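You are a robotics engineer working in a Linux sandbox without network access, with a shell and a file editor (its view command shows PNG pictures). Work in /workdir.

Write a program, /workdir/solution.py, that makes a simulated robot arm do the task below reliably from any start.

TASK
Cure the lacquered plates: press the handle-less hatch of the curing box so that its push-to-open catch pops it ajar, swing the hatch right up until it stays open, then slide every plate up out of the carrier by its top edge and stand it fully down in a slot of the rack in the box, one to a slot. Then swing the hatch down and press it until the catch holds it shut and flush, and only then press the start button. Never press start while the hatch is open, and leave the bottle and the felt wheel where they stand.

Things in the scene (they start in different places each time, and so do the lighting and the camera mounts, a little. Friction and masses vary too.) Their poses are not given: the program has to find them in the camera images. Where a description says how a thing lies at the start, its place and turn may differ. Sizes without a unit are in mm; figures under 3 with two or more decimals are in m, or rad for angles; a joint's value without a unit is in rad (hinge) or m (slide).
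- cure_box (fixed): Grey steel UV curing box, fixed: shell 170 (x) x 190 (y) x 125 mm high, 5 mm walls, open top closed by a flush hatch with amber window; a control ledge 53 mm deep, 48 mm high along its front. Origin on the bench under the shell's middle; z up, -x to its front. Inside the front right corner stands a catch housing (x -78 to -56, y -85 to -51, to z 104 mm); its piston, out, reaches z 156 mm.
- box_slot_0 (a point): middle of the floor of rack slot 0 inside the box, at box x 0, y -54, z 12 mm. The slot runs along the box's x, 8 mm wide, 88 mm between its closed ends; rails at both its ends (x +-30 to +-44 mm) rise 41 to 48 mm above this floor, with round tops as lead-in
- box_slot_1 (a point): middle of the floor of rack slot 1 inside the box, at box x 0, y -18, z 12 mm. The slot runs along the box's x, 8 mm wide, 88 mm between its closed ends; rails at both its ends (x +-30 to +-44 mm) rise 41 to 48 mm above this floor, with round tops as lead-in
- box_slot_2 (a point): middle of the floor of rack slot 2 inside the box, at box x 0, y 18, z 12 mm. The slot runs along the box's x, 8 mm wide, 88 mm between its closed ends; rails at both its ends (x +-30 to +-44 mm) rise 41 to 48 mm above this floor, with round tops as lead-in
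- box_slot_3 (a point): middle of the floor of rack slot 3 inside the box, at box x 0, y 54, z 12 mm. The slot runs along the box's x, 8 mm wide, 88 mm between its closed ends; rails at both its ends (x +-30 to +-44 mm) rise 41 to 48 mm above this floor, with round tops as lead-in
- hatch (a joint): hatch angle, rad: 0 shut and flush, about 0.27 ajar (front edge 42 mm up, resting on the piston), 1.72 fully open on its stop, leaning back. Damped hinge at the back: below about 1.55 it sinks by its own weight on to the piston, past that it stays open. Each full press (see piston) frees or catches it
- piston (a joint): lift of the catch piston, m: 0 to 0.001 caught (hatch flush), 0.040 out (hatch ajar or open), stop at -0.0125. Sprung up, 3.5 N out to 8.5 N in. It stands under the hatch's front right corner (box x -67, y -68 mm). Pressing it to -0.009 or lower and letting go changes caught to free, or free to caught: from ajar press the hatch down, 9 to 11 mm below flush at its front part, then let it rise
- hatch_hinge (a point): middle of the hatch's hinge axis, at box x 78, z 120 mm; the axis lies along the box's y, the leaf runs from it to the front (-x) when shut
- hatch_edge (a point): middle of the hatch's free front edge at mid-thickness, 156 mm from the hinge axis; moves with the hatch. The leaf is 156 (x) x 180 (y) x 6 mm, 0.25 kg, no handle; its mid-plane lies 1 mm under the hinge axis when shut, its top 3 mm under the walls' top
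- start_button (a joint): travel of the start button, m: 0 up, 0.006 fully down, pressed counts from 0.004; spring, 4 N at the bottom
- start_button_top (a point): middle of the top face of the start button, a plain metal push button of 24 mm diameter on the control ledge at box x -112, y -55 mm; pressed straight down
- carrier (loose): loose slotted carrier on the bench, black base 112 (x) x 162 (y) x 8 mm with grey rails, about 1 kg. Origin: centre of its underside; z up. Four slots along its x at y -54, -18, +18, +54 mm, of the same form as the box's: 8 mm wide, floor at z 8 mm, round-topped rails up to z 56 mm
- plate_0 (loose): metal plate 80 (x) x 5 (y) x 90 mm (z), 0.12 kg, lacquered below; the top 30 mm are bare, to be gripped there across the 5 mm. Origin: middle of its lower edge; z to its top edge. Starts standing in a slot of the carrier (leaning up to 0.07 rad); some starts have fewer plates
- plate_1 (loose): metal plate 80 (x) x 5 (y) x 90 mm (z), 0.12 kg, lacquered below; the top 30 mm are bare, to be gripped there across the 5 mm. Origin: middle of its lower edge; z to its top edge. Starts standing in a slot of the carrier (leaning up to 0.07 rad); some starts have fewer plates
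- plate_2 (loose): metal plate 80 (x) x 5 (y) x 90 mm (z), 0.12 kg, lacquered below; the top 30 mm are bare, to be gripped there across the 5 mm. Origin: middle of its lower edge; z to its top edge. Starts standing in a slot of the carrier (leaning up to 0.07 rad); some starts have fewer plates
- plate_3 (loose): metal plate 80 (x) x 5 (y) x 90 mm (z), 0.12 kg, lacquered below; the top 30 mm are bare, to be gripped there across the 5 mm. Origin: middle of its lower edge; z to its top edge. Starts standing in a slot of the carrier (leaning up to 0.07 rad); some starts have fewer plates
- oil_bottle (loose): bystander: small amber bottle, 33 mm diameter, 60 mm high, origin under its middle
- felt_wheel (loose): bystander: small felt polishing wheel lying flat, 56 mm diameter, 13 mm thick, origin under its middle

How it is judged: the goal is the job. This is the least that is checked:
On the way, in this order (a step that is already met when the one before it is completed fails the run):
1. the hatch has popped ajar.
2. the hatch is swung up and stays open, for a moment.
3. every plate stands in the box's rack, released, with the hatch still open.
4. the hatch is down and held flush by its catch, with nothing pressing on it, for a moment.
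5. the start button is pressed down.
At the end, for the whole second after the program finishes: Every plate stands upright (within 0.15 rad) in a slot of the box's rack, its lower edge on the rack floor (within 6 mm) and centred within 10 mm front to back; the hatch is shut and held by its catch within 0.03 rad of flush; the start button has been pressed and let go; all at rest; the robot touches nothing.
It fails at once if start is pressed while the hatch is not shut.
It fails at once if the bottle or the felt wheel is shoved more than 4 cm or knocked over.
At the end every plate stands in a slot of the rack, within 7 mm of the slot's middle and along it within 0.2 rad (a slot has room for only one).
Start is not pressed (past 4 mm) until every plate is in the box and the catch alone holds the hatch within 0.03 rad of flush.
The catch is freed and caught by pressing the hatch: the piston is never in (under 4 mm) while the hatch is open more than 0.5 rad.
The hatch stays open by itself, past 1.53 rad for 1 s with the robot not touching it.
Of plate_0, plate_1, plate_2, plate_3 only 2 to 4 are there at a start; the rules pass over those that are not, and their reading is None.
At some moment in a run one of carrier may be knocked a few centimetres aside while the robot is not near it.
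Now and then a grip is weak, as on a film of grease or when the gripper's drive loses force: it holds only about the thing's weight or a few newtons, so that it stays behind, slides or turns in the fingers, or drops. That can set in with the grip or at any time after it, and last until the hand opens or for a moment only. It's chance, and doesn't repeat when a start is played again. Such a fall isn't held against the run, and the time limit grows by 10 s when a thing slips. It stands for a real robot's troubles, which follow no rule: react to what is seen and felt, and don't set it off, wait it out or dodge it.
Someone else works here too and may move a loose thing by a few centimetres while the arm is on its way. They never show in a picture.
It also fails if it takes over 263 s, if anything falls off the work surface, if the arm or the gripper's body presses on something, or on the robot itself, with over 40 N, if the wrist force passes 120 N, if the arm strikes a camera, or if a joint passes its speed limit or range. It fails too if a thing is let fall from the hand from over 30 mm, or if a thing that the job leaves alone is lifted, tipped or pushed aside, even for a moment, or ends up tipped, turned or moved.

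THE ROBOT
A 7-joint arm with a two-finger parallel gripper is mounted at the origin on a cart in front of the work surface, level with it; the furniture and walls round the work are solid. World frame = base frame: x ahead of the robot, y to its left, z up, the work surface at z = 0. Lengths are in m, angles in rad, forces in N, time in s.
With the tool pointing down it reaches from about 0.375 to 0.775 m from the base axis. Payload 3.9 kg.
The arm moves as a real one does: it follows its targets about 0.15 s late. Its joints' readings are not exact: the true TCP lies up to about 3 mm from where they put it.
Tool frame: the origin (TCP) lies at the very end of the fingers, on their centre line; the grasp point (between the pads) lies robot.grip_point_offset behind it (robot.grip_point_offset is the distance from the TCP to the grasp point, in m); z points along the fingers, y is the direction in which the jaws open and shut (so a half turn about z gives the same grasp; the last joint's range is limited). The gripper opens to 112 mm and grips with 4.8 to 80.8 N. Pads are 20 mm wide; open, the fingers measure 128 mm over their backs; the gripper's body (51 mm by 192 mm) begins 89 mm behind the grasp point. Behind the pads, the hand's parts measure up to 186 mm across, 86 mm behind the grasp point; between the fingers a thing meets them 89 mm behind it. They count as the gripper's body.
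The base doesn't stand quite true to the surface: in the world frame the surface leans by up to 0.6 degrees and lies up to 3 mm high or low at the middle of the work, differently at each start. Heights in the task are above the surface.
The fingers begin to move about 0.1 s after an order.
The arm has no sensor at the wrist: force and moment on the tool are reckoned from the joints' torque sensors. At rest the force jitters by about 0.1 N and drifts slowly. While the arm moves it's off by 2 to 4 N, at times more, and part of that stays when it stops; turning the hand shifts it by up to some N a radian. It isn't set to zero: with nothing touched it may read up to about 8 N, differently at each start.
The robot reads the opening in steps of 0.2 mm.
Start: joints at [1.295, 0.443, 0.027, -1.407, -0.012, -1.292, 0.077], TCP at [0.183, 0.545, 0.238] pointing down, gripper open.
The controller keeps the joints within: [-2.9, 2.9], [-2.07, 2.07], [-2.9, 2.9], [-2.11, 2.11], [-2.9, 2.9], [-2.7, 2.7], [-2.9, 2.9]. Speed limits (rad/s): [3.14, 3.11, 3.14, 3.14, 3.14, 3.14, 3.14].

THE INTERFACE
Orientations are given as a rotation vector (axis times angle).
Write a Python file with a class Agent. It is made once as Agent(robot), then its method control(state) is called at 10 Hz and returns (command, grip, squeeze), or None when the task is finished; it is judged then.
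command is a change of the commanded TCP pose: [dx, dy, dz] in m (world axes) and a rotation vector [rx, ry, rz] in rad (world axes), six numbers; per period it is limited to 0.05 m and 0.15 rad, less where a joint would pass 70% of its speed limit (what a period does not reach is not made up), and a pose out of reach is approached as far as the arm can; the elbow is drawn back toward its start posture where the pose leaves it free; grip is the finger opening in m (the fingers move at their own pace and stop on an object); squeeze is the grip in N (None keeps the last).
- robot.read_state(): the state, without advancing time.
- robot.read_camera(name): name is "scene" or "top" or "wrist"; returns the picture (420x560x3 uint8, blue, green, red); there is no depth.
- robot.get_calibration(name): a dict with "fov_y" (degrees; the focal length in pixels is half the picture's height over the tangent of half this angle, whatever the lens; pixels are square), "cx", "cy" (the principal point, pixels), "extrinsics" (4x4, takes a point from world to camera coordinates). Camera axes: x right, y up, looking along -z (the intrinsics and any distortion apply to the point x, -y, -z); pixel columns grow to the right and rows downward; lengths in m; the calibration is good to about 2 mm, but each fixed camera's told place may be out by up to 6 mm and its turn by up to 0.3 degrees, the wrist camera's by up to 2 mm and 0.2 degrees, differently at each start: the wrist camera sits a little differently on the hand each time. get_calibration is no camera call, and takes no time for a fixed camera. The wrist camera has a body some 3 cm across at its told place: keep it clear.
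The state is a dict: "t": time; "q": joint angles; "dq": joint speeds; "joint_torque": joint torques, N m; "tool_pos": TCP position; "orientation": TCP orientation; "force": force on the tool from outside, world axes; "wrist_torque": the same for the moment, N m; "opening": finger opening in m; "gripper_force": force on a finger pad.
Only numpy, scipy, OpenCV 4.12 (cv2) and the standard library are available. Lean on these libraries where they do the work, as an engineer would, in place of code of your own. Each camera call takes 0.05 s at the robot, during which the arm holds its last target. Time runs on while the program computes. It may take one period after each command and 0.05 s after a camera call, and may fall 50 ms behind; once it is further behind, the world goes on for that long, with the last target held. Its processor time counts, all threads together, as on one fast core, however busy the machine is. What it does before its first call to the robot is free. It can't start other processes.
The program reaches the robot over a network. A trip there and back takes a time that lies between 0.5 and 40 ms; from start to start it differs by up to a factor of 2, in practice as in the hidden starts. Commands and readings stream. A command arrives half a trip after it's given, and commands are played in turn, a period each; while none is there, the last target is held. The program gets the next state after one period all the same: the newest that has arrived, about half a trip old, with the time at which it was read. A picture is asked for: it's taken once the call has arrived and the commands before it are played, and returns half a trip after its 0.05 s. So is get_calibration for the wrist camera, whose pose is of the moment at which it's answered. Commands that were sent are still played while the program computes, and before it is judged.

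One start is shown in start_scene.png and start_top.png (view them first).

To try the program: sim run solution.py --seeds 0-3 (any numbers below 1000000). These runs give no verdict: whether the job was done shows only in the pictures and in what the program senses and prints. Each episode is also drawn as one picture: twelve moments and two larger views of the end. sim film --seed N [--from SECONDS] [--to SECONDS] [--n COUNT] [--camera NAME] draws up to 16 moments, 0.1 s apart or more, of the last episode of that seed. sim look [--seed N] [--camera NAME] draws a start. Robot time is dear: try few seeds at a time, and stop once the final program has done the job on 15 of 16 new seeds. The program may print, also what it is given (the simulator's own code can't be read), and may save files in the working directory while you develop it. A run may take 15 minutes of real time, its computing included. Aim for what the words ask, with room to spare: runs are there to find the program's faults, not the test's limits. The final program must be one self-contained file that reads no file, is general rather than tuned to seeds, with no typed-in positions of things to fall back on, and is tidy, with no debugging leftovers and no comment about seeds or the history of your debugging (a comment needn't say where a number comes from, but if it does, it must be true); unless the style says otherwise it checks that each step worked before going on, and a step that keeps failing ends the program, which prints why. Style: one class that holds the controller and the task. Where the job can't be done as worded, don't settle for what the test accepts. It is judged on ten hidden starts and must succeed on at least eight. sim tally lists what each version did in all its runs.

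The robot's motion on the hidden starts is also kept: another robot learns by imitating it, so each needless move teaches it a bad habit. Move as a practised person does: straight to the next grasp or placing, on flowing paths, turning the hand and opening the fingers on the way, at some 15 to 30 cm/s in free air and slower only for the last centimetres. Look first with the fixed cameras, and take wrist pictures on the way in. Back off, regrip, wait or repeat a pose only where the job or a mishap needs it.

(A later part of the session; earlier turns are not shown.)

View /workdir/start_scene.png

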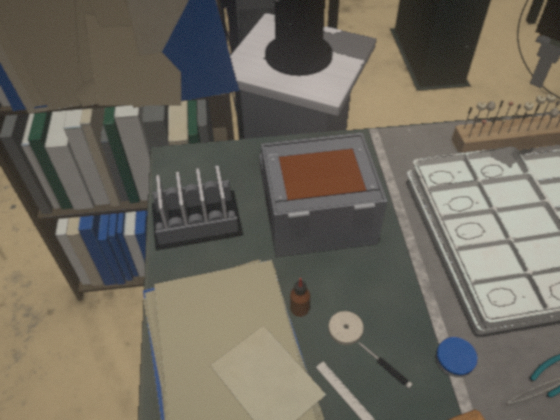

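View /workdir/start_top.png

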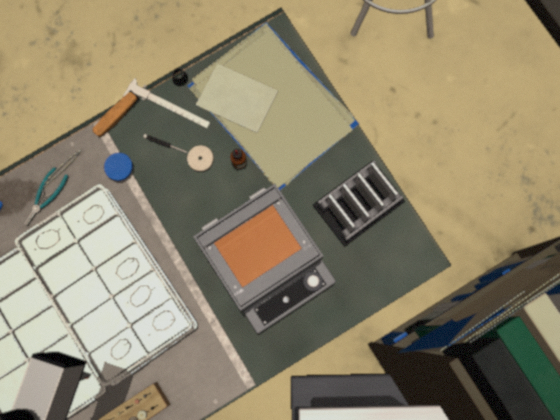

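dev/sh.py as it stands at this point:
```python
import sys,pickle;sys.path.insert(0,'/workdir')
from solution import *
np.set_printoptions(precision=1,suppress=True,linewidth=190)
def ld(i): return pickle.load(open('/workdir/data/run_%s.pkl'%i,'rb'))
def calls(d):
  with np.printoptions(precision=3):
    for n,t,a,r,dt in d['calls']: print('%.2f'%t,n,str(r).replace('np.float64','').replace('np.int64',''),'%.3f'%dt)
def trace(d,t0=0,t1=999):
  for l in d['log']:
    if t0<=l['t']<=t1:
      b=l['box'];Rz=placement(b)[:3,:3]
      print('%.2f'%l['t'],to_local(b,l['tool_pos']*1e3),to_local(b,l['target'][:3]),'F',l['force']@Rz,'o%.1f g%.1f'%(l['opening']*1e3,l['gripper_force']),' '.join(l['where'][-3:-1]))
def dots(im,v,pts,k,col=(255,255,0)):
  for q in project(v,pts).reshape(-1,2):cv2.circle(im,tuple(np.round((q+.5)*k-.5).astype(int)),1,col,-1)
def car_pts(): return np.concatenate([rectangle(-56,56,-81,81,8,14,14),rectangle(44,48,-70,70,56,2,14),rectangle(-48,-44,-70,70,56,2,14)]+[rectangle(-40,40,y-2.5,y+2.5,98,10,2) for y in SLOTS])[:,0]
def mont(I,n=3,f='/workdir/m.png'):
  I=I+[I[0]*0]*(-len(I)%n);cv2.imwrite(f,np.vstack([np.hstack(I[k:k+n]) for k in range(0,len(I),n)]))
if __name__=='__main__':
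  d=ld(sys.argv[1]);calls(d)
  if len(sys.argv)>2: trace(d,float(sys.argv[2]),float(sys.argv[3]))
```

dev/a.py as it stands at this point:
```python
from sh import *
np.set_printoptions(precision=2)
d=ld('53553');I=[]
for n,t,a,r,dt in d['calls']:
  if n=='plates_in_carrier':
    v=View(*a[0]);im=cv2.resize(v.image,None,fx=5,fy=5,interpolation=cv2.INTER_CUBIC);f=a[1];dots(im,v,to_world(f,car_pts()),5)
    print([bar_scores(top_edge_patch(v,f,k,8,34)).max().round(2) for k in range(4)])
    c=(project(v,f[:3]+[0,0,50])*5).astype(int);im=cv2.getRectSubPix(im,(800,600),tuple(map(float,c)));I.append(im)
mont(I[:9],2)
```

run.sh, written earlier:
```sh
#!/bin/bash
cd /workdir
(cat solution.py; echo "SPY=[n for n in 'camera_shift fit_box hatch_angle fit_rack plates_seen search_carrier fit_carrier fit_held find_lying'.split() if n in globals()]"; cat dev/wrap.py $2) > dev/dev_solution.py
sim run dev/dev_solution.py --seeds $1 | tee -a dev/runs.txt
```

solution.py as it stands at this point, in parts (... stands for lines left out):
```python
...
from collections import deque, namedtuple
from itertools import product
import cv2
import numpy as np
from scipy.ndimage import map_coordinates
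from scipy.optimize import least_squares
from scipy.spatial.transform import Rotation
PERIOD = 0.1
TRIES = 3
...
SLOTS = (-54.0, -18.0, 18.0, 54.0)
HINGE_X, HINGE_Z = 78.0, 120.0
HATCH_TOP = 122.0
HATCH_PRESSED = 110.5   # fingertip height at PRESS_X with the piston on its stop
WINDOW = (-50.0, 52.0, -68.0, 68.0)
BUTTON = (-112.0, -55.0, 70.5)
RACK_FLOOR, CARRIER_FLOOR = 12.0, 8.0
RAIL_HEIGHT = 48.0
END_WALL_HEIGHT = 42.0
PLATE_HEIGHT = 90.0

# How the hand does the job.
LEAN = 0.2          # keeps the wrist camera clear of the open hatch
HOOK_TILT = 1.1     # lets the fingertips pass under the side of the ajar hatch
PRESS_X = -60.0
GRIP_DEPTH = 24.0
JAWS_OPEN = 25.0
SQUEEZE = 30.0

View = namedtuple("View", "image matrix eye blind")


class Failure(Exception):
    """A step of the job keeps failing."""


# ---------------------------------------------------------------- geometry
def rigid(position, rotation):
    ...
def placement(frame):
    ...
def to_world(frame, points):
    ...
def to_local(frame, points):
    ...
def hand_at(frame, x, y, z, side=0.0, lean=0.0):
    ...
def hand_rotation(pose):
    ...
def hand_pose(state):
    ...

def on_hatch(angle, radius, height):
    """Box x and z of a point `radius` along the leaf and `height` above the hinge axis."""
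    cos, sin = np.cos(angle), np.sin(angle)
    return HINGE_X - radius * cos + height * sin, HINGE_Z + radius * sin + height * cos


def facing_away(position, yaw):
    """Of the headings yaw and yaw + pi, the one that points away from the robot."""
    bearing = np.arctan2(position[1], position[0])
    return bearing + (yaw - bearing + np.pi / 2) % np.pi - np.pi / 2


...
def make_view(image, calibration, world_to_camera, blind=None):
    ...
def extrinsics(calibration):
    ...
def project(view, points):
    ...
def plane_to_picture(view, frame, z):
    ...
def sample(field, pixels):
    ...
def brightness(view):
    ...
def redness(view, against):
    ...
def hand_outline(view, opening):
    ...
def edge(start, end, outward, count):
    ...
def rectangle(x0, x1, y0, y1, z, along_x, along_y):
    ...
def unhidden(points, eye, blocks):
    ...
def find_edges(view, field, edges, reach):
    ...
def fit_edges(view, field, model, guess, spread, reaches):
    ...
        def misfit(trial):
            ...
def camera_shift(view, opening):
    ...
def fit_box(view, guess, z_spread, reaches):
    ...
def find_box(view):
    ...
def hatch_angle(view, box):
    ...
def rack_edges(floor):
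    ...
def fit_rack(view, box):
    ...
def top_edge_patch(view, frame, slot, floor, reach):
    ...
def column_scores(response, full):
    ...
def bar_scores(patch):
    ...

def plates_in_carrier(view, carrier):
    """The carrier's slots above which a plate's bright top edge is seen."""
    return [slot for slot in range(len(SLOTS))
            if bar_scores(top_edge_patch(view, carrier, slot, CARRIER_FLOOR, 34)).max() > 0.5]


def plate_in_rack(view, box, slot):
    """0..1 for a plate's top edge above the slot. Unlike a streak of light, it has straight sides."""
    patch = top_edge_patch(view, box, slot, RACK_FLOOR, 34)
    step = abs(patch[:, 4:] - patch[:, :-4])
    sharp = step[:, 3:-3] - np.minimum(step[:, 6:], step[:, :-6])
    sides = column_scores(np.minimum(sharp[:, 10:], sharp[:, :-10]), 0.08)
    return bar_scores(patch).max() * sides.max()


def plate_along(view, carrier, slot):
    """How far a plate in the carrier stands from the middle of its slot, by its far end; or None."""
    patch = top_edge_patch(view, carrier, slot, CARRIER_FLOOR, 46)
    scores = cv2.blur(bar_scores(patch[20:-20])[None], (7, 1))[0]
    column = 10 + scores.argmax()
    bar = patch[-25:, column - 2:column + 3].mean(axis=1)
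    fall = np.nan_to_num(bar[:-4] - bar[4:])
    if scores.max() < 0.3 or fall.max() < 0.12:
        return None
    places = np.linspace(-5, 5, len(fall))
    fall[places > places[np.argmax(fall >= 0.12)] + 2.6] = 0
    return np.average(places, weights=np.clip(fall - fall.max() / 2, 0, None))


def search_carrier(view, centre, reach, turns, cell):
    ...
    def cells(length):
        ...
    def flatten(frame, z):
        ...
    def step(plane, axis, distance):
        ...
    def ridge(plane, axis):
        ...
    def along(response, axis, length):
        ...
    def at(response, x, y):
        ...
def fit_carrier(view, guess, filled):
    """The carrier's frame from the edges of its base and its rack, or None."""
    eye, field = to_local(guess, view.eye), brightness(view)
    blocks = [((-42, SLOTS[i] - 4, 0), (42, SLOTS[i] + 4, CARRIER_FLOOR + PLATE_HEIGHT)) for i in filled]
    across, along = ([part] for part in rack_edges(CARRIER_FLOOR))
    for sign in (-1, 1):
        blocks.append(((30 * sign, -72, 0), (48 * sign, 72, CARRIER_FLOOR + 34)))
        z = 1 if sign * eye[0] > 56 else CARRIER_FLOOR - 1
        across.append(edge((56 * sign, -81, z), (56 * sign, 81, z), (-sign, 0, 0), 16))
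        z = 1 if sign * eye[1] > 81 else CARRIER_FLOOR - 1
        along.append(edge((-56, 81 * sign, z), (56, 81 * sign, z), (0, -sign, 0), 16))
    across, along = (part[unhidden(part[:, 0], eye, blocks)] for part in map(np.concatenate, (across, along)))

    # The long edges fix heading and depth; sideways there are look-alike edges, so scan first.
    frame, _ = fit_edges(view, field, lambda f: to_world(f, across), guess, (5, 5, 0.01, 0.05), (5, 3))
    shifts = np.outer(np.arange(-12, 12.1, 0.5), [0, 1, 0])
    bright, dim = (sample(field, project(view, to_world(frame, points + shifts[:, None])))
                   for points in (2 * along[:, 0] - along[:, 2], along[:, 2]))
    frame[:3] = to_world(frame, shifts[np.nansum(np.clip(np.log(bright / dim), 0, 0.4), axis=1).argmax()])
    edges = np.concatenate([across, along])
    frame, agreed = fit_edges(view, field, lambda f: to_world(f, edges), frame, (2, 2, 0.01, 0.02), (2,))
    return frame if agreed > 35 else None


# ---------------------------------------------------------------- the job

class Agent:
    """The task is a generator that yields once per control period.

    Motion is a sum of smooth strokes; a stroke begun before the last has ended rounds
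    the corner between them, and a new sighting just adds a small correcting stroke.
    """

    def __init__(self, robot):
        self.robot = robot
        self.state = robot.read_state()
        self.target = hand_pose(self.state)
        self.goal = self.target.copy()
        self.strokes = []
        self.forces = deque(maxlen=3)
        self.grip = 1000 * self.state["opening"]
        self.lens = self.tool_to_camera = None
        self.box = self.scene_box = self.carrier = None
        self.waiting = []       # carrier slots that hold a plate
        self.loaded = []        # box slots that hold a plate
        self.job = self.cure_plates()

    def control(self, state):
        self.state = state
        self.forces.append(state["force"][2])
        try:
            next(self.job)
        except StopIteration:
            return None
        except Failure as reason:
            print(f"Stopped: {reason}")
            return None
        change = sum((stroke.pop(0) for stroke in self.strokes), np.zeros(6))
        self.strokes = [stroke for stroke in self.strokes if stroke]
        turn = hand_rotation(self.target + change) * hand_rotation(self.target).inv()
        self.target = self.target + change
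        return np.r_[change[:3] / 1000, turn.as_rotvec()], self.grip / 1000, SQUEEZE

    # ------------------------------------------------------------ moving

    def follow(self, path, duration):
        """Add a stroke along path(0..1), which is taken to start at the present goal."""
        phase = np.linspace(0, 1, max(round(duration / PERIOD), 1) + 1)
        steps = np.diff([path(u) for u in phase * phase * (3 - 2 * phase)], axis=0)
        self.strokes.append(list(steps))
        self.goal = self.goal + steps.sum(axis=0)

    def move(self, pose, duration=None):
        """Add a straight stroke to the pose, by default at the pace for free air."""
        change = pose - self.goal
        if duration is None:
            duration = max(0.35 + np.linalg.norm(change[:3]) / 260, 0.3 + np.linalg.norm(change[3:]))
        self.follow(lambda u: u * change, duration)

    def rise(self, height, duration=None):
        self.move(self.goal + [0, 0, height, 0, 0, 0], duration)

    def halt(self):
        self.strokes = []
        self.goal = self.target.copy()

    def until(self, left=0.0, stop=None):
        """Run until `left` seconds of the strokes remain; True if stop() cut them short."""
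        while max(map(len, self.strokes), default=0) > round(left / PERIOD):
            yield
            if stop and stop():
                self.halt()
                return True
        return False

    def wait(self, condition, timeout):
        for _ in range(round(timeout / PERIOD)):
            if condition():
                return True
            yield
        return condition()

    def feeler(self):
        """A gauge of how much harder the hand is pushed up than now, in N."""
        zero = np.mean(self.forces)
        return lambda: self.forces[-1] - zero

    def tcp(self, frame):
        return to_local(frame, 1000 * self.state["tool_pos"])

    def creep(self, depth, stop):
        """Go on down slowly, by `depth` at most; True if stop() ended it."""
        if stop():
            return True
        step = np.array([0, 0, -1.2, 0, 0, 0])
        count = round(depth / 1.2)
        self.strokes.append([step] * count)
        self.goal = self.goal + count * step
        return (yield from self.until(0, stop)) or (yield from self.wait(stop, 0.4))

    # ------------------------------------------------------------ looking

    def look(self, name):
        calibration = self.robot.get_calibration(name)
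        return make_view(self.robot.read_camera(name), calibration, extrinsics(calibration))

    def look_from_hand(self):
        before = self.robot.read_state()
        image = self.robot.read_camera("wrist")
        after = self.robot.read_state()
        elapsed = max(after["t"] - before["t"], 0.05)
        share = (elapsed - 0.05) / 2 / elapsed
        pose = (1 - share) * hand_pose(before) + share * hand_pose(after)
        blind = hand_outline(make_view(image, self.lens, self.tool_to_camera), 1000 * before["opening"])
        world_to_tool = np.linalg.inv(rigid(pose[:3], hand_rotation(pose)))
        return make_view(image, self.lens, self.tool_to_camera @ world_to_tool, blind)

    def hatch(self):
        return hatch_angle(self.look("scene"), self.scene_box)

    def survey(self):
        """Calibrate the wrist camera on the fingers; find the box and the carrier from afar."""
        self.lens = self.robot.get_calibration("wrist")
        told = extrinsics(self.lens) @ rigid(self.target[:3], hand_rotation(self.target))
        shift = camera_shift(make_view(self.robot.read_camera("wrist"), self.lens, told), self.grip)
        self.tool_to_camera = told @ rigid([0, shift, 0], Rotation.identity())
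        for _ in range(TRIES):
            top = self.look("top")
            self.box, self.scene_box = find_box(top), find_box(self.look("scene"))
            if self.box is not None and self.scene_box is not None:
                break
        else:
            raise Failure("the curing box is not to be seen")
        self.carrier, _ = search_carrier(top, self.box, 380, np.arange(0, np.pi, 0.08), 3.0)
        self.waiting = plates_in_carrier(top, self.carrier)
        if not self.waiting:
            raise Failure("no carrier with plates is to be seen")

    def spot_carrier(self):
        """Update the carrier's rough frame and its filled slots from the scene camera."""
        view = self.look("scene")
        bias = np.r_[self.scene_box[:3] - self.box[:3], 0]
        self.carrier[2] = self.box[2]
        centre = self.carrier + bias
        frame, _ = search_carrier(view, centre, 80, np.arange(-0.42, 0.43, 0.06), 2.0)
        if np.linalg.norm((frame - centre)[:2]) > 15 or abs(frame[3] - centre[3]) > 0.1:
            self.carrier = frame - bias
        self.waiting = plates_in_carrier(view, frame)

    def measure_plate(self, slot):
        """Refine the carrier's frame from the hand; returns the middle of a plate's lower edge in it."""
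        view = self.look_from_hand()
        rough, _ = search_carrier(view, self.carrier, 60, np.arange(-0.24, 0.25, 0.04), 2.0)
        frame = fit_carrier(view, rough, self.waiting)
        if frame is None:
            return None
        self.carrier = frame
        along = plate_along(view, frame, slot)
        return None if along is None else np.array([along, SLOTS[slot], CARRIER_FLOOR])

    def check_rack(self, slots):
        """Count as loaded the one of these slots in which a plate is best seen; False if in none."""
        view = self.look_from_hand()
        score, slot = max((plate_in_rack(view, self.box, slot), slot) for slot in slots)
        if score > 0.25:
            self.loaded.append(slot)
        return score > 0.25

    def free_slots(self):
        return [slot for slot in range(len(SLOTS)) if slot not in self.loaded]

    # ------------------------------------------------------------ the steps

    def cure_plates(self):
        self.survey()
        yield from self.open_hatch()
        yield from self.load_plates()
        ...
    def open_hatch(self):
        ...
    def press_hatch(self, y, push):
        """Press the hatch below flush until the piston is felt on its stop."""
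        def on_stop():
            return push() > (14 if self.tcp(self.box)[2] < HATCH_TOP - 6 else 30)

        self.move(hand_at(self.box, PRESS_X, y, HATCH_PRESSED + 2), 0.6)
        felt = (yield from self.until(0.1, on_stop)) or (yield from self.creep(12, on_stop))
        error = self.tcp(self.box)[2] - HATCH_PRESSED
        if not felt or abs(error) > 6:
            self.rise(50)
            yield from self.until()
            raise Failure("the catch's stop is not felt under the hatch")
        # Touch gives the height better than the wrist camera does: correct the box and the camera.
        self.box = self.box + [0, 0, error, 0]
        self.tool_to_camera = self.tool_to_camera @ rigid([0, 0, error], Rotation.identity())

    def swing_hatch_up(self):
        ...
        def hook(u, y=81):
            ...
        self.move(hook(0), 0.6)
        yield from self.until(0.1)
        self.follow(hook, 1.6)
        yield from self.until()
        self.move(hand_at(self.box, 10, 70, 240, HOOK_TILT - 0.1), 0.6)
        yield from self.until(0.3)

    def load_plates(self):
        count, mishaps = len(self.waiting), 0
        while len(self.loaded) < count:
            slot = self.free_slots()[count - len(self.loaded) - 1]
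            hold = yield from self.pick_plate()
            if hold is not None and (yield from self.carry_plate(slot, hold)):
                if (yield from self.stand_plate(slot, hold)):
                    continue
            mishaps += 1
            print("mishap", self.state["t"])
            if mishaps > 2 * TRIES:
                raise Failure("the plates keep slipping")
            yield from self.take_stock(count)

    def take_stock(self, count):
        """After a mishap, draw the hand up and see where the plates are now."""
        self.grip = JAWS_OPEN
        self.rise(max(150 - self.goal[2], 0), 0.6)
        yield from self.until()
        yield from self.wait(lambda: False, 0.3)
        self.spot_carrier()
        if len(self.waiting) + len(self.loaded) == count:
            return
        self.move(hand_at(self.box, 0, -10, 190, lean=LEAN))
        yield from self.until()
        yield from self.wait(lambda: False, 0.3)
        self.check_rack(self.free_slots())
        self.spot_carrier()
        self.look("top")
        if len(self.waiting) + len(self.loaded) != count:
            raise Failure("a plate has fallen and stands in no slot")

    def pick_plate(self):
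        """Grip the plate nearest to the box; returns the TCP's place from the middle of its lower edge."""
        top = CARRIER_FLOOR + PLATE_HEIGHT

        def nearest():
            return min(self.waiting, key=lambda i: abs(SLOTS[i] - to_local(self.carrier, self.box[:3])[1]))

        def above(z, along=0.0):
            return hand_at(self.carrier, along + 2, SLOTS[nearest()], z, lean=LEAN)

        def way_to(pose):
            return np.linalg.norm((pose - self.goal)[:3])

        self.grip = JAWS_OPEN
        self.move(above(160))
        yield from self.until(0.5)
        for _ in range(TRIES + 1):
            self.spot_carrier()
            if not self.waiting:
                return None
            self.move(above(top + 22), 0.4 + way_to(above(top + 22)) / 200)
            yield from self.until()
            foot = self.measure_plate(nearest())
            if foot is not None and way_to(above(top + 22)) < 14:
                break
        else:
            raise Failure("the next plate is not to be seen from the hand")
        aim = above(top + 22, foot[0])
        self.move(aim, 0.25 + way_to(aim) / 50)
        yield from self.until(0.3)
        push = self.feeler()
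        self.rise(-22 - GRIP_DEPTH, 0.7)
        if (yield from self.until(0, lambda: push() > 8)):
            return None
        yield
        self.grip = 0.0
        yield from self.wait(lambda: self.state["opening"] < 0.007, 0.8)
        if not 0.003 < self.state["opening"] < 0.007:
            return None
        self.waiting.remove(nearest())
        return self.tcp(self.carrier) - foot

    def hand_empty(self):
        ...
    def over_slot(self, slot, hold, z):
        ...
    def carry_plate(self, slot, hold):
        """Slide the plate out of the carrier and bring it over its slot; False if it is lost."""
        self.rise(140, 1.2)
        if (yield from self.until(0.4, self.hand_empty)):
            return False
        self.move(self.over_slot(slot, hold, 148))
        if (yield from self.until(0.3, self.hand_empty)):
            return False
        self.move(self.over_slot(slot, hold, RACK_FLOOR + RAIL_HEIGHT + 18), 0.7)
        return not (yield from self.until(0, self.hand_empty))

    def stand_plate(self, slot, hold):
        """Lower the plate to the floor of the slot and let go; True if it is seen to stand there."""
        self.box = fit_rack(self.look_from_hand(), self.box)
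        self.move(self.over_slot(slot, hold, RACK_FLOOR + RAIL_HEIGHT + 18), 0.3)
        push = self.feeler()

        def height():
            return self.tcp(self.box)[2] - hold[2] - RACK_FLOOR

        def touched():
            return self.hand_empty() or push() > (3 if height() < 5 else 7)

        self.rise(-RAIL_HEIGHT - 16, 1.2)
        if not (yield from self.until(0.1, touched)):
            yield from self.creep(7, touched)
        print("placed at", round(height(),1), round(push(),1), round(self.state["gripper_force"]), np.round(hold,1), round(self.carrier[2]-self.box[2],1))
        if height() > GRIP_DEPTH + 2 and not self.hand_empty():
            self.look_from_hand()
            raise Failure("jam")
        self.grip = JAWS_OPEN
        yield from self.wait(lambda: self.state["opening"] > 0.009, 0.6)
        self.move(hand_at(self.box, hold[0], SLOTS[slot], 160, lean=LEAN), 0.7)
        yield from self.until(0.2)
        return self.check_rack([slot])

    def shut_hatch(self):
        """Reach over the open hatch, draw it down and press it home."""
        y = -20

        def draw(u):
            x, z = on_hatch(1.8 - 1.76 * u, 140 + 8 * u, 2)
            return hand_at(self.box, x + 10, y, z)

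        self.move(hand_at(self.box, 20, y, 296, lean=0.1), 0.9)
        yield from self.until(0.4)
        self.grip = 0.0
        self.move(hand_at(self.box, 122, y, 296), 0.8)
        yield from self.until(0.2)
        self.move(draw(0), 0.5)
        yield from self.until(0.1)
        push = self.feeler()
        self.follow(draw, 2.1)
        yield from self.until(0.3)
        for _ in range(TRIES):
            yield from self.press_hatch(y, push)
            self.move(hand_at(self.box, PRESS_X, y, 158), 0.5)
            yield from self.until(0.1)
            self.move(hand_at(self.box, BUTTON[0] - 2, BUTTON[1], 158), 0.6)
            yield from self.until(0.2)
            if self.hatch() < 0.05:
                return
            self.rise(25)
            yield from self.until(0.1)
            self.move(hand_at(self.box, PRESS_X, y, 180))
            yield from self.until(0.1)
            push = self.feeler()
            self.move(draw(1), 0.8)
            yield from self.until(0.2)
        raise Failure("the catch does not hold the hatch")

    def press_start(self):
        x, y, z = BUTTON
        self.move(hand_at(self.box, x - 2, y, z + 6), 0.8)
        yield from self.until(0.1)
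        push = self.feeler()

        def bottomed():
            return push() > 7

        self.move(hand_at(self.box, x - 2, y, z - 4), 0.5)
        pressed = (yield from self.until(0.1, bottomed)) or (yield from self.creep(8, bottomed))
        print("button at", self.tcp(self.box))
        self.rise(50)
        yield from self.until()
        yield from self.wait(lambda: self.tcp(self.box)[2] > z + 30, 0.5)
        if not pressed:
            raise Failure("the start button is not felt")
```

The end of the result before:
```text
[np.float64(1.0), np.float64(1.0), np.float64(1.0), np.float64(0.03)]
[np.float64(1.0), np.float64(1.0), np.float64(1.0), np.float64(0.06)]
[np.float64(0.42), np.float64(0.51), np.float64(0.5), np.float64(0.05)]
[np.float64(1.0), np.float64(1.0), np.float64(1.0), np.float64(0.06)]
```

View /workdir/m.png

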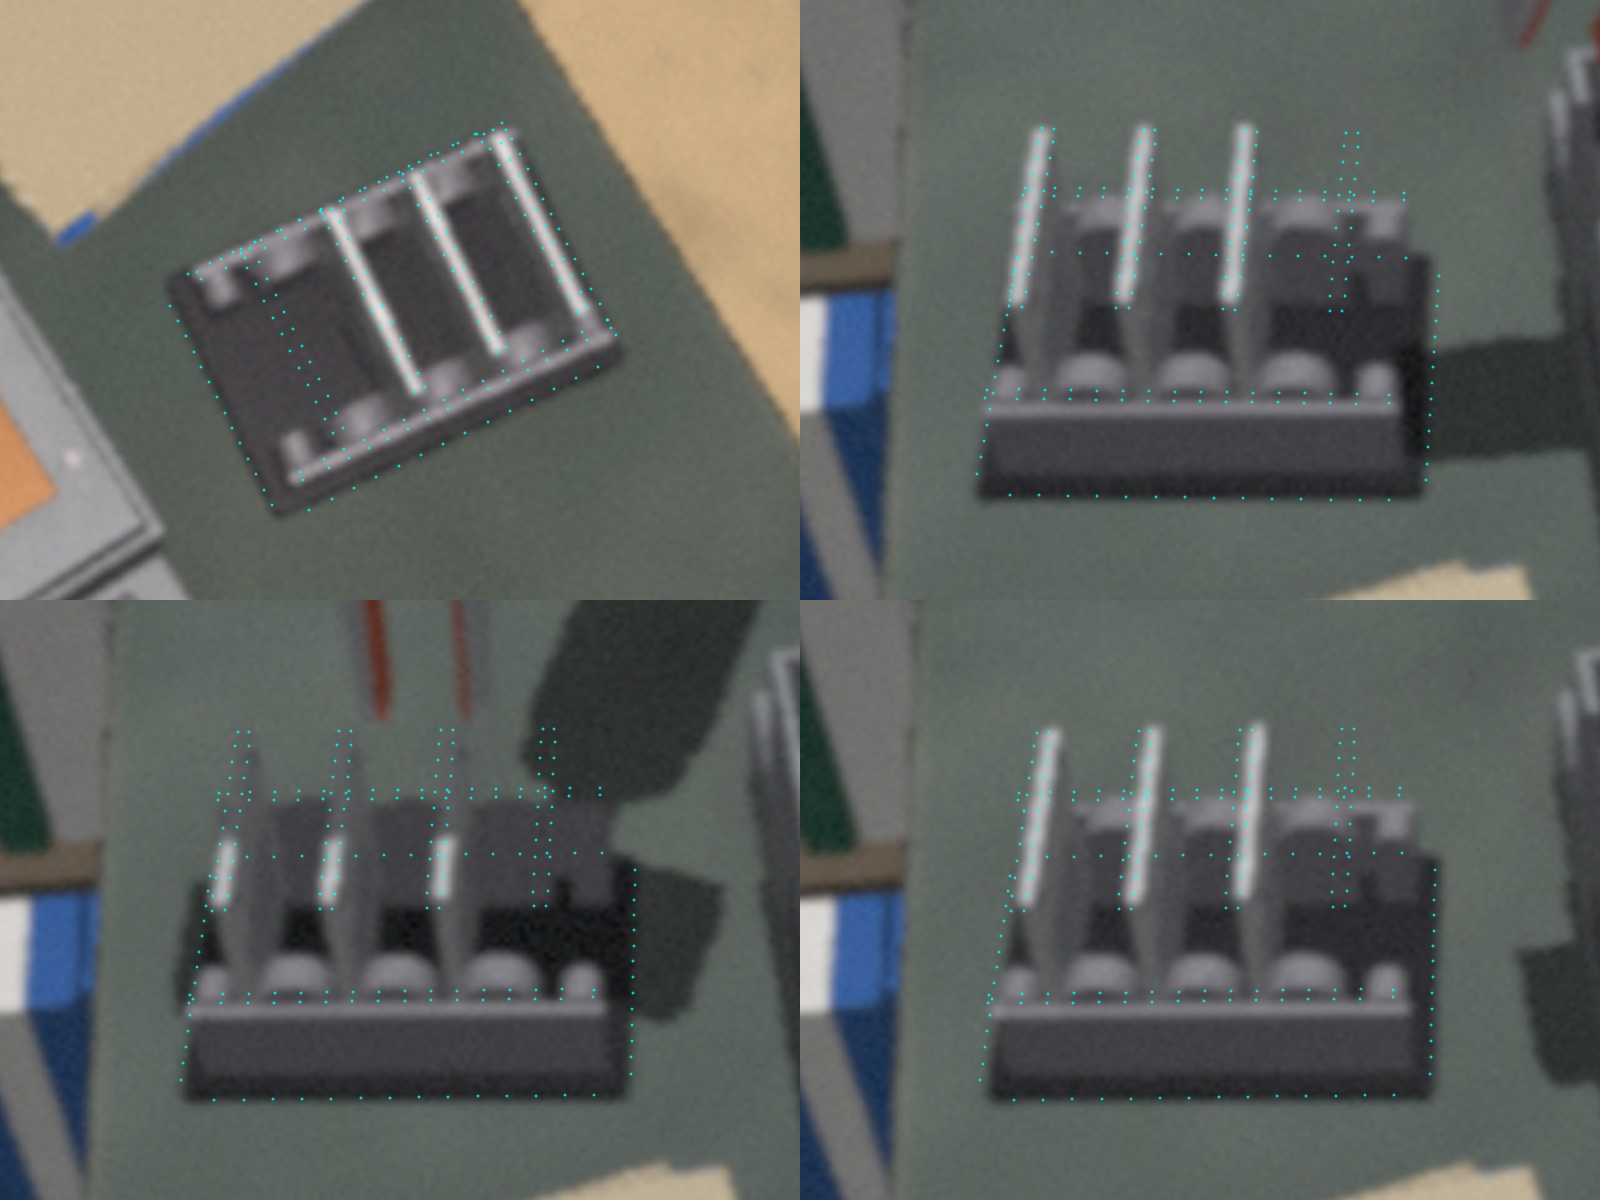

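```bash
cd /workdir; python3 - <<'E'
s=open('solution.py').read()
def between(a,b,new):
    global s
    i=s.index(a);j=s.index(b,i) if b else len(s);s=s[:i]+new+s[j:]
s=s.replace('''def plate_in_rack(view, box, slot):''','''def plate_in_slot(view, frame, floor, slot):''').replace("patch = top_edge_patch(view, box, slot, RACK_FLOOR, 34)","patch = top_edge_patch(view, frame, slot, floor, 34)")
s=s.replace("        self.waiting = plates_in_carrier(view, frame)\n","").replace('''"""Update the carrier's rough frame and its filled slots from the scene camera."""''','''"""Follow the carrier with the scene camera, in case it has been moved."""''')
between("    def check_rack","    # ------------------------------------------------------------ the steps",'''    def find_plate(self, frame, floor, slots):
        """Of these slots, the one in which the wrist camera best sees a plate stand; or None."""
        view = self.look_from_hand()
        score, slot = max((plate_in_slot(view, frame, floor, slot), slot) for slot in slots)
        return slot if score > 0.3 else None

''')
s=s.replace("def facing_away",'''def other_slots(taken):
    return [slot for slot in range(len(SLOTS)) if slot not in taken]


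def facing_away''')
between("    def load_plates","    def pick_plate",'''    def load_plates(self):
        """Move the plates across, the nearest to the farthest slot, so that none passes over another."""
        mishaps = 0
        while self.waiting:
            if mishaps > 2 * TRIES:
                raise Failure("the plates keep slipping from the fingers")
            source = min(self.waiting, key=lambda i: abs(SLOTS[i] - to_local(self.carrier, self.box[:3])[1]))
            slot = other_slots(self.loaded)[len(self.waiting) - 1]
            hold = yield from self.pick_plate(source)
            if hold is None:
                mishaps += 1
                print("mishap pick", self.state["t"])
                yield from self.draw_back(135)
                continue
            self.waiting.remove(source)
            if (yield from self.carry_plate(slot, hold)) and (yield from self.stand_plate(slot, hold)):
                self.loaded.append(slot)
            else:
                mishaps += 1
                print("mishap", self.state["t"])
                yield from self.seek_lost_plate()

    def draw_back(self, height):
        """Open the fingers and bring the hand straight up to at least this height."""
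        self.grip = JAWS_OPEN
        self.rise(max(height - self.goal[2], 0), 0.6)
        yield from self.until()

    def seek_lost_plate(self):
        """Find the slot that a slipped plate has ended up in, looking at the nearer rack first."""
        racks = [(self.carrier, CARRIER_FLOOR, self.waiting), (self.box, RACK_FLOOR, self.loaded)]
        racks.sort(key=lambda rack: np.linalg.norm((rack[0] - self.goal[:4])[:2]))
        yield from self.draw_back(150)
        for frame, floor, filled in racks:
            y = np.clip(self.tcp(frame)[1], SLOTS[0], SLOTS[-1])
            self.move(hand_at(frame, 0, y, max(self.goal[2], 150), lean=LEAN))
            yield from self.until()
            slot = self.find_plate(frame, floor, other_slots(filled))
            if slot is not None:
                filled.append(slot)
                return
        raise Failure("a plate slipped from the fingers and stands in no slot")

''')
between("    def pick_plate","        def way_to",'''    def pick_plate(self, slot):
        """Grip a plate; returns the TCP's place from the middle of its lower edge, or None."""
        top = CARRIER_FLOOR + PLATE_HEIGHT

        def above(z, along=0.0):
            return hand_at(self.carrier, along + 2, SLOTS[slot], z, lean=LEAN)

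''')
s=s.replace('''        self.move(above(160))
        yield from self.until(0.5)
''','''        if way_to(above(160)) > 60:
            self.move(above(160))
            yield from self.until(0.5)
''').replace('''            if not self.waiting:
                return None
''','').replace("self.measure_plate(nearest())","self.measure_plate(slot)").replace("        self.waiting.remove(nearest())\n","").replace("return self.check_rack([slot])","return self.find_plate(self.box, RACK_FLOOR, [slot]) is not None")
s=s.replace('''            raise Failure("jam")\n''','''            print("jam")\n''')
open('solution.py','w').write(s)
E
sed -i 's/plate_in_rack/plate_in_slot/' dev/run.sh
cat > dev/f_jam.py <<'E'
_A2=Agent
class Agent(_A2):
    """dev: misalign each plate along the slot"""
    def pick_plate(s,slot):
        h=yield from super().pick_plate(slot)
        s._j=getattr(s,'_j',-1)+1
        return None if h is None else h+[(5.5,-5.5,9,-9,0,0,0,0)[s._j],0,0]
E
dev/run.sh 1 dev/f_jam.py; cd dev; cat > a.py <<'E'
from sh import *
d=ld('35785');calls(d)
for l in d['log']:
  if any('stand_plate' in w for w in l['where']):
    b=l['box'];Rz=placement(b)[:3,:3]
    if l['tool_pos'][2]<.135 and l['t']<23: print('%.2f'%l['t'],to_local(b,l['tool_pos']*1e3),l['force']@Rz,(l['wrist_torque']@Rz*100),l['opening'])
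mont([v[2][0][100:340,150:450].repeat(2,0).repeat(2,1) for v in d['views'] if v[0]=='wrist' and v[1]>12][:12],3)
E
python3 a.py
```

View /workdir/m.png

```text
seed 1: ran (40.3 s, 0.32 s of it while the program computed)
  peaks (forces smoothed over 0.04 s; joint_speed as a share of its limit): {'wrist_N': 96.03, 'joint_speed': 0.49}; upsets: ['carrier knocked at 37.3 s']
  printed:
    id 35785
    placed at 38.4 10.9 30 [ 8.   0.1 66.9] -0.0
    jam
    placed at 38.4 10.9 30 [-3.   0.4 66.7] -0.0
    jam
    placed at 38.4 12.9 30 [11.6  0.5 66.7] -0.0
    jam
    placed at 39.8 17.6 30 [-6.4  0.5 66.7] -0.0
    jam
    Stopped: the catch's stop is not felt under the hatch
seed 1 drawn, picture: /workdir/pics/film_40_1.png
1 run
0.00 camera_shift 0.11706043663368983 0.008
0.00 fit_box [486.551 275.517  -0.      0.626] 0.012
0.00 fit_box [498.929 270.202  -0.      0.634] 0.008
0.00 search_carrier (array([595.665,  70.129,   0.24 ,   0.605]), 6.3266754150390625) 0.288
0.00 plates_in_carrier [] 0.004
2.12 fit_box [487.141 269.455   0.454   0.639] 0.007
4.38 hatch_angle 0.26 0.004
7.64 hatch_angle 1.68 0.008
8.51 search_carrier (array([612.001,  64.295,  -0.   ,   0.605]), 6.765837669372559) 0.036
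9.18 search_carrier (array([599.705,  60.765,   0.24 ,   0.605]), 5.28486442565918) 0.023
9.18 fit_carrier [598.878  63.748   0.24    0.605] 0.008
9.18 plate_along 0.5627244752914469 0.000
12.93 fit_rack [486.933 269.76    0.24    0.635] 0.012
14.47 plate_in_slot 0.9954524123877809 0.000
15.43 search_carrier (array([608.6  ,  67.48 ,  -0.   ,   0.605]), 6.216371536254883) 0.036
16.09 search_carrier (array([600.015,  62.102,   0.24 ,   0.605]), 5.226558685302734) 0.096
16.09 fit_carrier [597.967  64.111   0.24    0.606] 0.040
16.09 plate_along -0.6953214786023831 0.004
19.79 fit_rack [486.68  269.565   0.24    0.635] 0.004
21.32 plate_in_slot 0.561119637771977 0.002
22.28 search_carrier (array([609.077,  66.392,  -0.   ,   0.606]), 5.547696113586426) 0.056
22.95 search_carrier (array([595.69 ,  67.399,   0.24 ,   0.606]), 4.495693206787109) 0.034
22.95 fit_carrier [597.713  64.008   0.24    0.605] 0.012
22.95 plate_along -0.4982598836448129 0.000
26.62 fit_rack [487.158 269.209   0.24    0.634] 0.006
28.14 plate_in_slot 0.8608679125115042 0.000
29.11 search_carrier (array([607.21 ,  68.292,  -0.   ,   0.605]), 4.485790252685547) 0.052
29.77 search_carrier (array([597.713,  64.008,   0.24 ,   0.605]), 4.0273919105529785) 0.046
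29.77 fit_carrier [597.507  63.913   0.239   0.607] 0.012
29.77 plate_along -0.2186464163343212 0.004
33.40 fit_rack [486.985 268.825   0.24    0.642] 0.007
34.92 plate_in_slot 0.5508787261076961 0.000
13.50 [  8.6  54.1 132.1] [-2.2 -1.1 -0.7] [ -0.7  26.  -14.8] 0.004796
13.60 [  8.5  54.1 124.9] [-2.9 -2.1 -2.2] [  2.3  40.4 -24.4] 0.004796
13.70 [  8.4  54.1 117.2] [-8.3 -0.7  8.5] [ 11.9  46.8 -16.8] 0.004796
13.87 [  9.3  53.  110.4] [-15.9  -0.5  30.5] [ 19.  149.7  -9.9] 0.004796
13.97 [  8.8  53.9 106.9] [-2.5 -0.6 -1.8] [  4.8  37.8 -11.2] 0.011772000000000001
14.07 [  8.1  54.2 105.4] [-2.8 -1.2 -1.6] [  2.9  37.4 -17.4] 0.022236000000000002
14.17 [  7.8  54.1 105.5] [-1.5 -1.2 -0.9] [  2.   23.3 -15.2] 0.024634000000000003
14.27 [  4.8  53.9 107.4] [-2.9 -1.3 -2.6] [  2.1  42.7 -16.9] 0.024852000000000003
14.37 [  6.   54.  117.7] [-3.6 -0.7 -2.1] [  4.9  40.4 -15.1] 0.025070000000000002
20.36 [ -2.4  18.1 132. ] [-3.3 -0.7 -3.2] [  5.6  48.7 -15.5] 0.004796
20.46 [ -2.5  18.1 124.8] [-3.  -2.6 -2.9] [  2.2  44.7 -27.9] 0.004796
20.56 [ -2.5  18.1 117.1] [-3.3 -2.   8.4] [  7.3 -10.8 -27.5] 0.004796
20.73 [  4.5  18.  111.8] [ 2.9 -1.3 20.6] [  25.7 -185.7  -30. ] 0.004796
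20.82 [ -0.3  18.2 107. ] [-4.  -2.3 -1.1] [  1.4  38.3 -27.6] 0.011772000000000001
20.93 [ -1.7  18.  105.5] [-2.8 -2.1 -2.1] [  3.4  37.7 -24.7] 0.022236000000000002
21.02 [ -4.4  18.1 105. ] [-2.6 -2.4 -1.3] [  0.9  32.3 -26.5] 0.024634000000000003
21.12 [ -7.1  18.2 107.2] [-4.  -2.7 -2.8] [  1.2  44.8 -31.5] 0.024852000000000003
21.23 [ -5.4  18.2 117.6] [-2.9 -2.3 -1.8] [  1.4  35.1 -26.3] 0.025070000000000002
```

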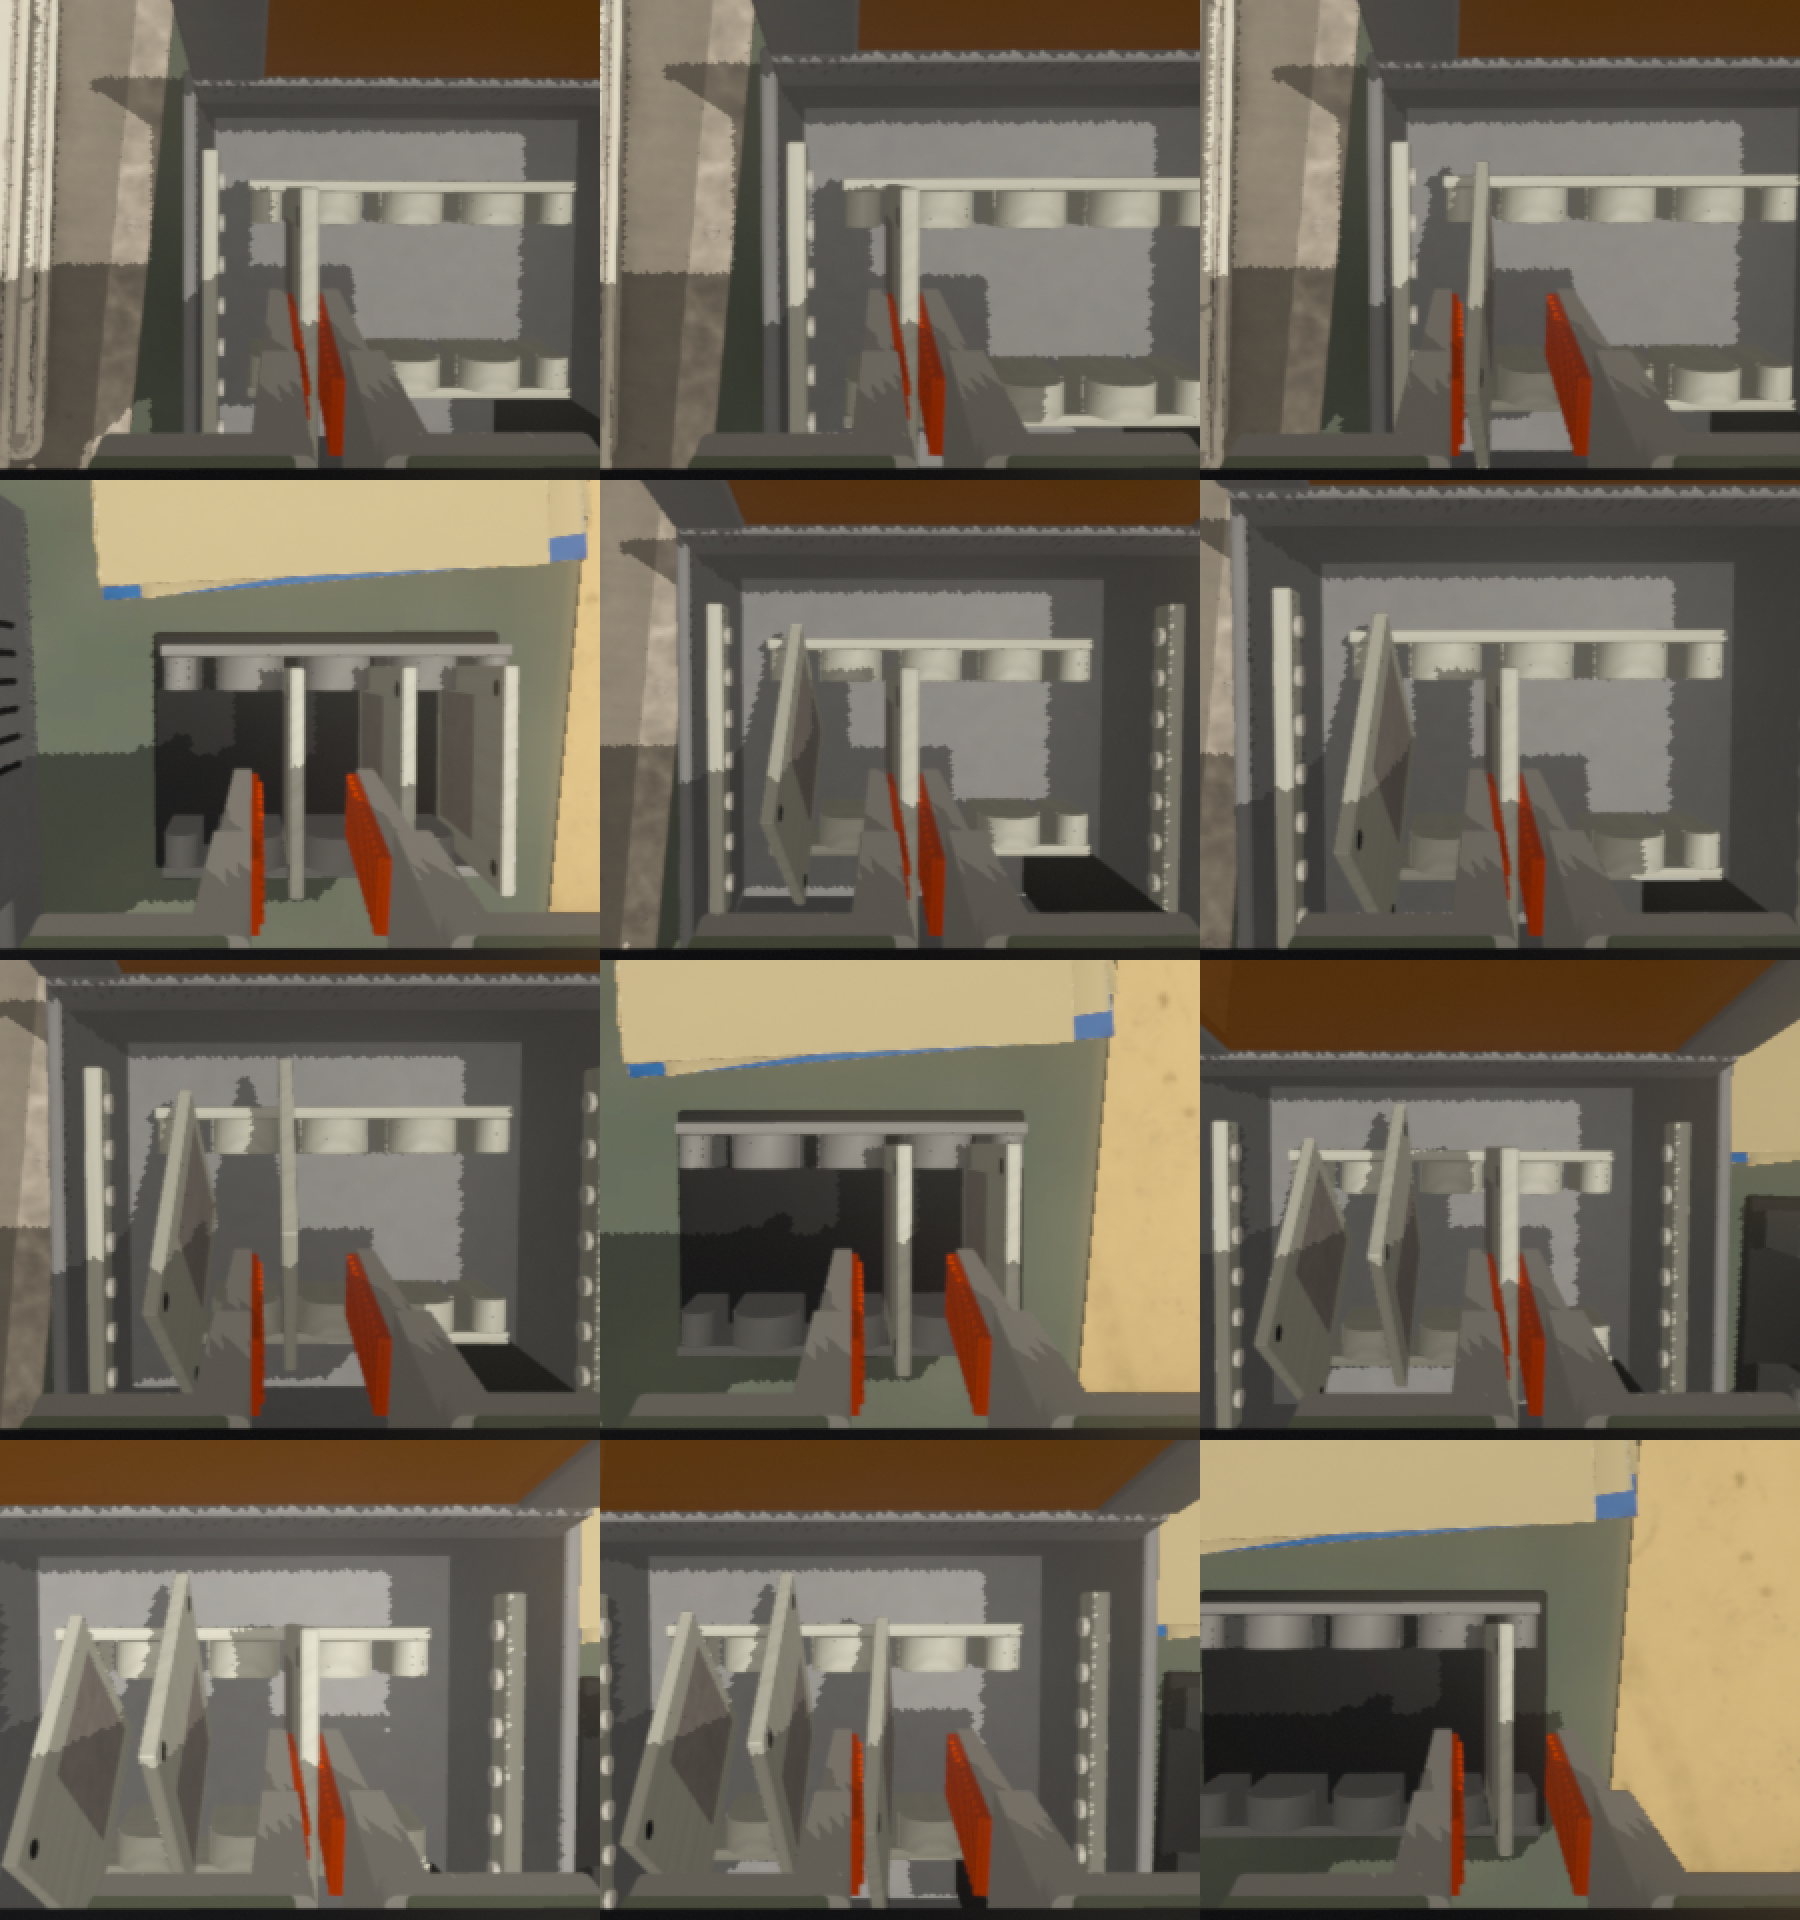

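```bash
cd /workdir; cp data/run_35785.pkl data/jam.pkl; python3 - <<'E'
s=open('solution.py').read()
def between(a,b,new):
    global s
    i=s.index(a);j=s.index(b,i) if b else len(s);s=s[:i]+new+s[j:]
between("def plate_in_slot","def plate_along",'''def plate_in_slot(view, frame, floor, slot):
    """0..1 for an upright plate in the slot: a bright bar with straight sides that ends in time."""
    whole = top_edge_patch(view, frame, slot, floor, 54)
    patch = whole[40:-40]
    step = abs(patch[:, 4:] - patch[:, :-4])
    sharp = step[:, 3:-3] - np.minimum(step[:, 6:], step[:, :-6])
    sides = column_scores(np.minimum(sharp[:, 10:], sharp[:, :-10]), 0.08)
    bar = bar_scores(patch)
    overhang = bar_scores(whole[-10:])[abs(np.arange(len(bar)) - bar.argmax()) <= 8].max()
    return bar.max() * sides.max() * (1 - overhang)


''')
between("    def stand_plate","    def shut_hatch",'''    def stand_plate(self, slot, hold):
        """Lower the plate to the floor of the slot and let go; True if it is seen to stand there."""
        self.box = fit_rack(self.look_from_hand(), self.box)

        def height():
            return self.tcp(self.box)[2] - hold[2] - RACK_FLOOR

        def touched():
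            return self.hand_empty() or push() > (3 if height() < 5 else 7)

        for _ in range(TRIES + 1):
            self.move(self.over_slot(slot, hold, ABOVE_RACK), 0.3)
            free, push = self.state, self.feeler()
            self.rise(RACK_FLOOR + 2 - ABOVE_RACK, 1.2)
            if not (yield from self.until(0.1, touched)):
                yield from self.creep(7, touched)
            print("placed at", round(height(),1), round(push(),1), round(self.state["gripper_force"]), np.round(hold,1))
            if self.hand_empty():
                return False
            # A plate that has slid in the fingers meets the floor early, by the grip's depth at most.
            if height() < GRIP_DEPTH + 2:
                break
            yield
            end = self.caught_end(free, hold)
            self.move(self.over_slot(slot, hold, ABOVE_RACK + 10), 0.5)
            yield from self.until(0.2)
            hold = hold - [4.5 * end, 0, 0]
            self.move(self.over_slot(slot, hold, ABOVE_RACK + 10), 0.4)
            yield from self.until()
        else:
            raise Failure("a plate does not go into its slot")
        self.grip = JAWS_OPEN
        yield from self.wait(lambda: self.state["opening"] > 0.009, 0.6)
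        self.move(hand_at(self.box, hold[0], SLOTS[slot], 160, lean=LEAN), 0.7)
        yield from self.until(0.2)
        return self.find_plate(self.box, RACK_FLOOR, [slot]) is not None

    def caught_end(self, free, hold):
        """From the load since the free state: +1 if the plate's far corner has caught, -1 if its near one."""
        to_box = placement(self.box)[:3, :3]
        force = (self.state["force"] - free["force"]) @ to_box
        moment = 1000 * (self.state["wrist_torque"] - free["wrist_torque"]) @ to_box
        lever = WRIST_LENGTH * np.array([np.sin(LEAN), 0, -np.cos(LEAN)]) - hold
        print("end", (np.cross(lever, force) - moment)[1]/force[2])
        return np.sign((np.cross(lever, force) - moment)[1])

''')
s=s.replace("RACK_FLOOR + RAIL_HEIGHT + 18","ABOVE_RACK").replace("SQUEEZE = 30.0\n","SQUEEZE = 30.0\nABOVE_RACK = RACK_FLOOR + RAIL_HEIGHT + 18\nWRIST_LENGTH = 260.0    # from the TCP back to the point that the wrist moment is about\n")
s=s.replace('''        self.follow(draw, 2.1)
        yield from self.until(0.3)
''','''        self.follow(draw, 2.1)
        if (yield from self.until(0.3, lambda: push() > 22)):
            yield from self.give_up("something is in the way of the hatch")
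''').replace('''            self.rise(50)
            yield from self.until()
            raise Failure("the catch's stop is not felt under the hatch")
''','''            yield from self.give_up("the catch's stop is not felt under the hatch")
''').replace('''    def feeler(self):''','''    def give_up(self, reason):
        self.rise(60)
        yield from self.until()
        raise Failure(reason)

    def feeler(self):''')
open('solution.py','w').write(s)
E
cd dev; cat > a.py <<'E'
from sh import *
import glob,os
np.set_printoptions(precision=2)
d=pickle.load(open('../data/jam.pkl','rb'));print(np.array([plate_in_slot(View(*a[0]),*a[1:]) for n,t,a,r,dt in d['calls'] if n=='plate_in_slot']))
pos=[];neg=[];tg=[]
for f in '29482 90229 51550 69139 52851 74606 08832 03993'.split():
  d=ld(f);C=[c for c in d['calls'] if c[0]=='plates_seen'];n=int((C[0][3]>.5).sum());R=[c for c in C if c[2][2]==12]
  for k,c in enumerate(R):
    v=View(*c[2][0]);s=np.array([plate_in_slot(v,c[2][1],12,j) for j in range(4)]);tr=[n-1-k<=j<n for j in range(4)]
    pos+=list(s[tr]);neg+=list(s[~np.array(tr)]);tg.append(s[n-1-k])
print(np.sort(pos)[:10],np.sort(neg)[-10:],np.sort(tg)[:8])
pos=[];neg=[]
for f in '29482 90229 51550 69139 52851 74606 08832 03993'.split():
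  for n,t,a,r,dt in ld(f)['calls']:
    if n=='plate_along': pos.append(plate_in_slot(View(*a[0]),a[1],8,a[2]));neg+=[plate_in_slot(View(*a[0]),a[1],8,j) for j in range(a[2]+1,4)]
print(np.sort(pos)[:10],np.sort(neg)[-10:])
E
python3 a.py; ./run.sh 1 dev/f_jam.py
```

```text
[0.43 0.16 0.71 0.  ]
[0.38 0.5  0.59 0.59 0.59 0.61 0.62 0.65 0.65 0.65] [0.05 0.06 0.06 0.06 0.06 0.07 0.1  0.11 0.11 0.46] [0.5  0.59 0.59 0.61 0.65 0.66 0.68 0.68]
[0.74 0.75 0.76 0.76 0.77 0.79 0.79 0.82 0.82 0.85] [0.05 0.06 0.06 0.06 0.07 0.07 0.09 0.1  0.13 0.13]
seed 1: ran (31.47 s, 0.24 s of it while the program computed)
  peaks (forces smoothed over 0.04 s; joint_speed as a share of its limit): {'wrist_N': 38.12, 'joint_speed': 0.49}
  printed:
    id 35785
    placed at 38.4 10.8 30 [ 8.   0.2 66.9]
    end 50.71389785031187
    placed at 30.8 23.0 30 [ 3.5  0.2 66.9]
    end 71.95326944383287
    placed at 16.7 30.5 30 [-1.   0.2 66.9]
    placed at 38.4 9.1 30 [-2.9  0.6 66.6]
    end -77.83196388123314
    placed at 31.7 16.0 30 [ 1.6  0.6 66.6]
    end -68.19529959190203
    placed at 24.7 14.4 30 [ 6.1  0.6 66.6]
    mishap 27.875
    Stopped: a plate slipped from the fingers and stands in no slot
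seed 1 drawn, picture: /workdir/pics/film_41_1.png
1 run
```

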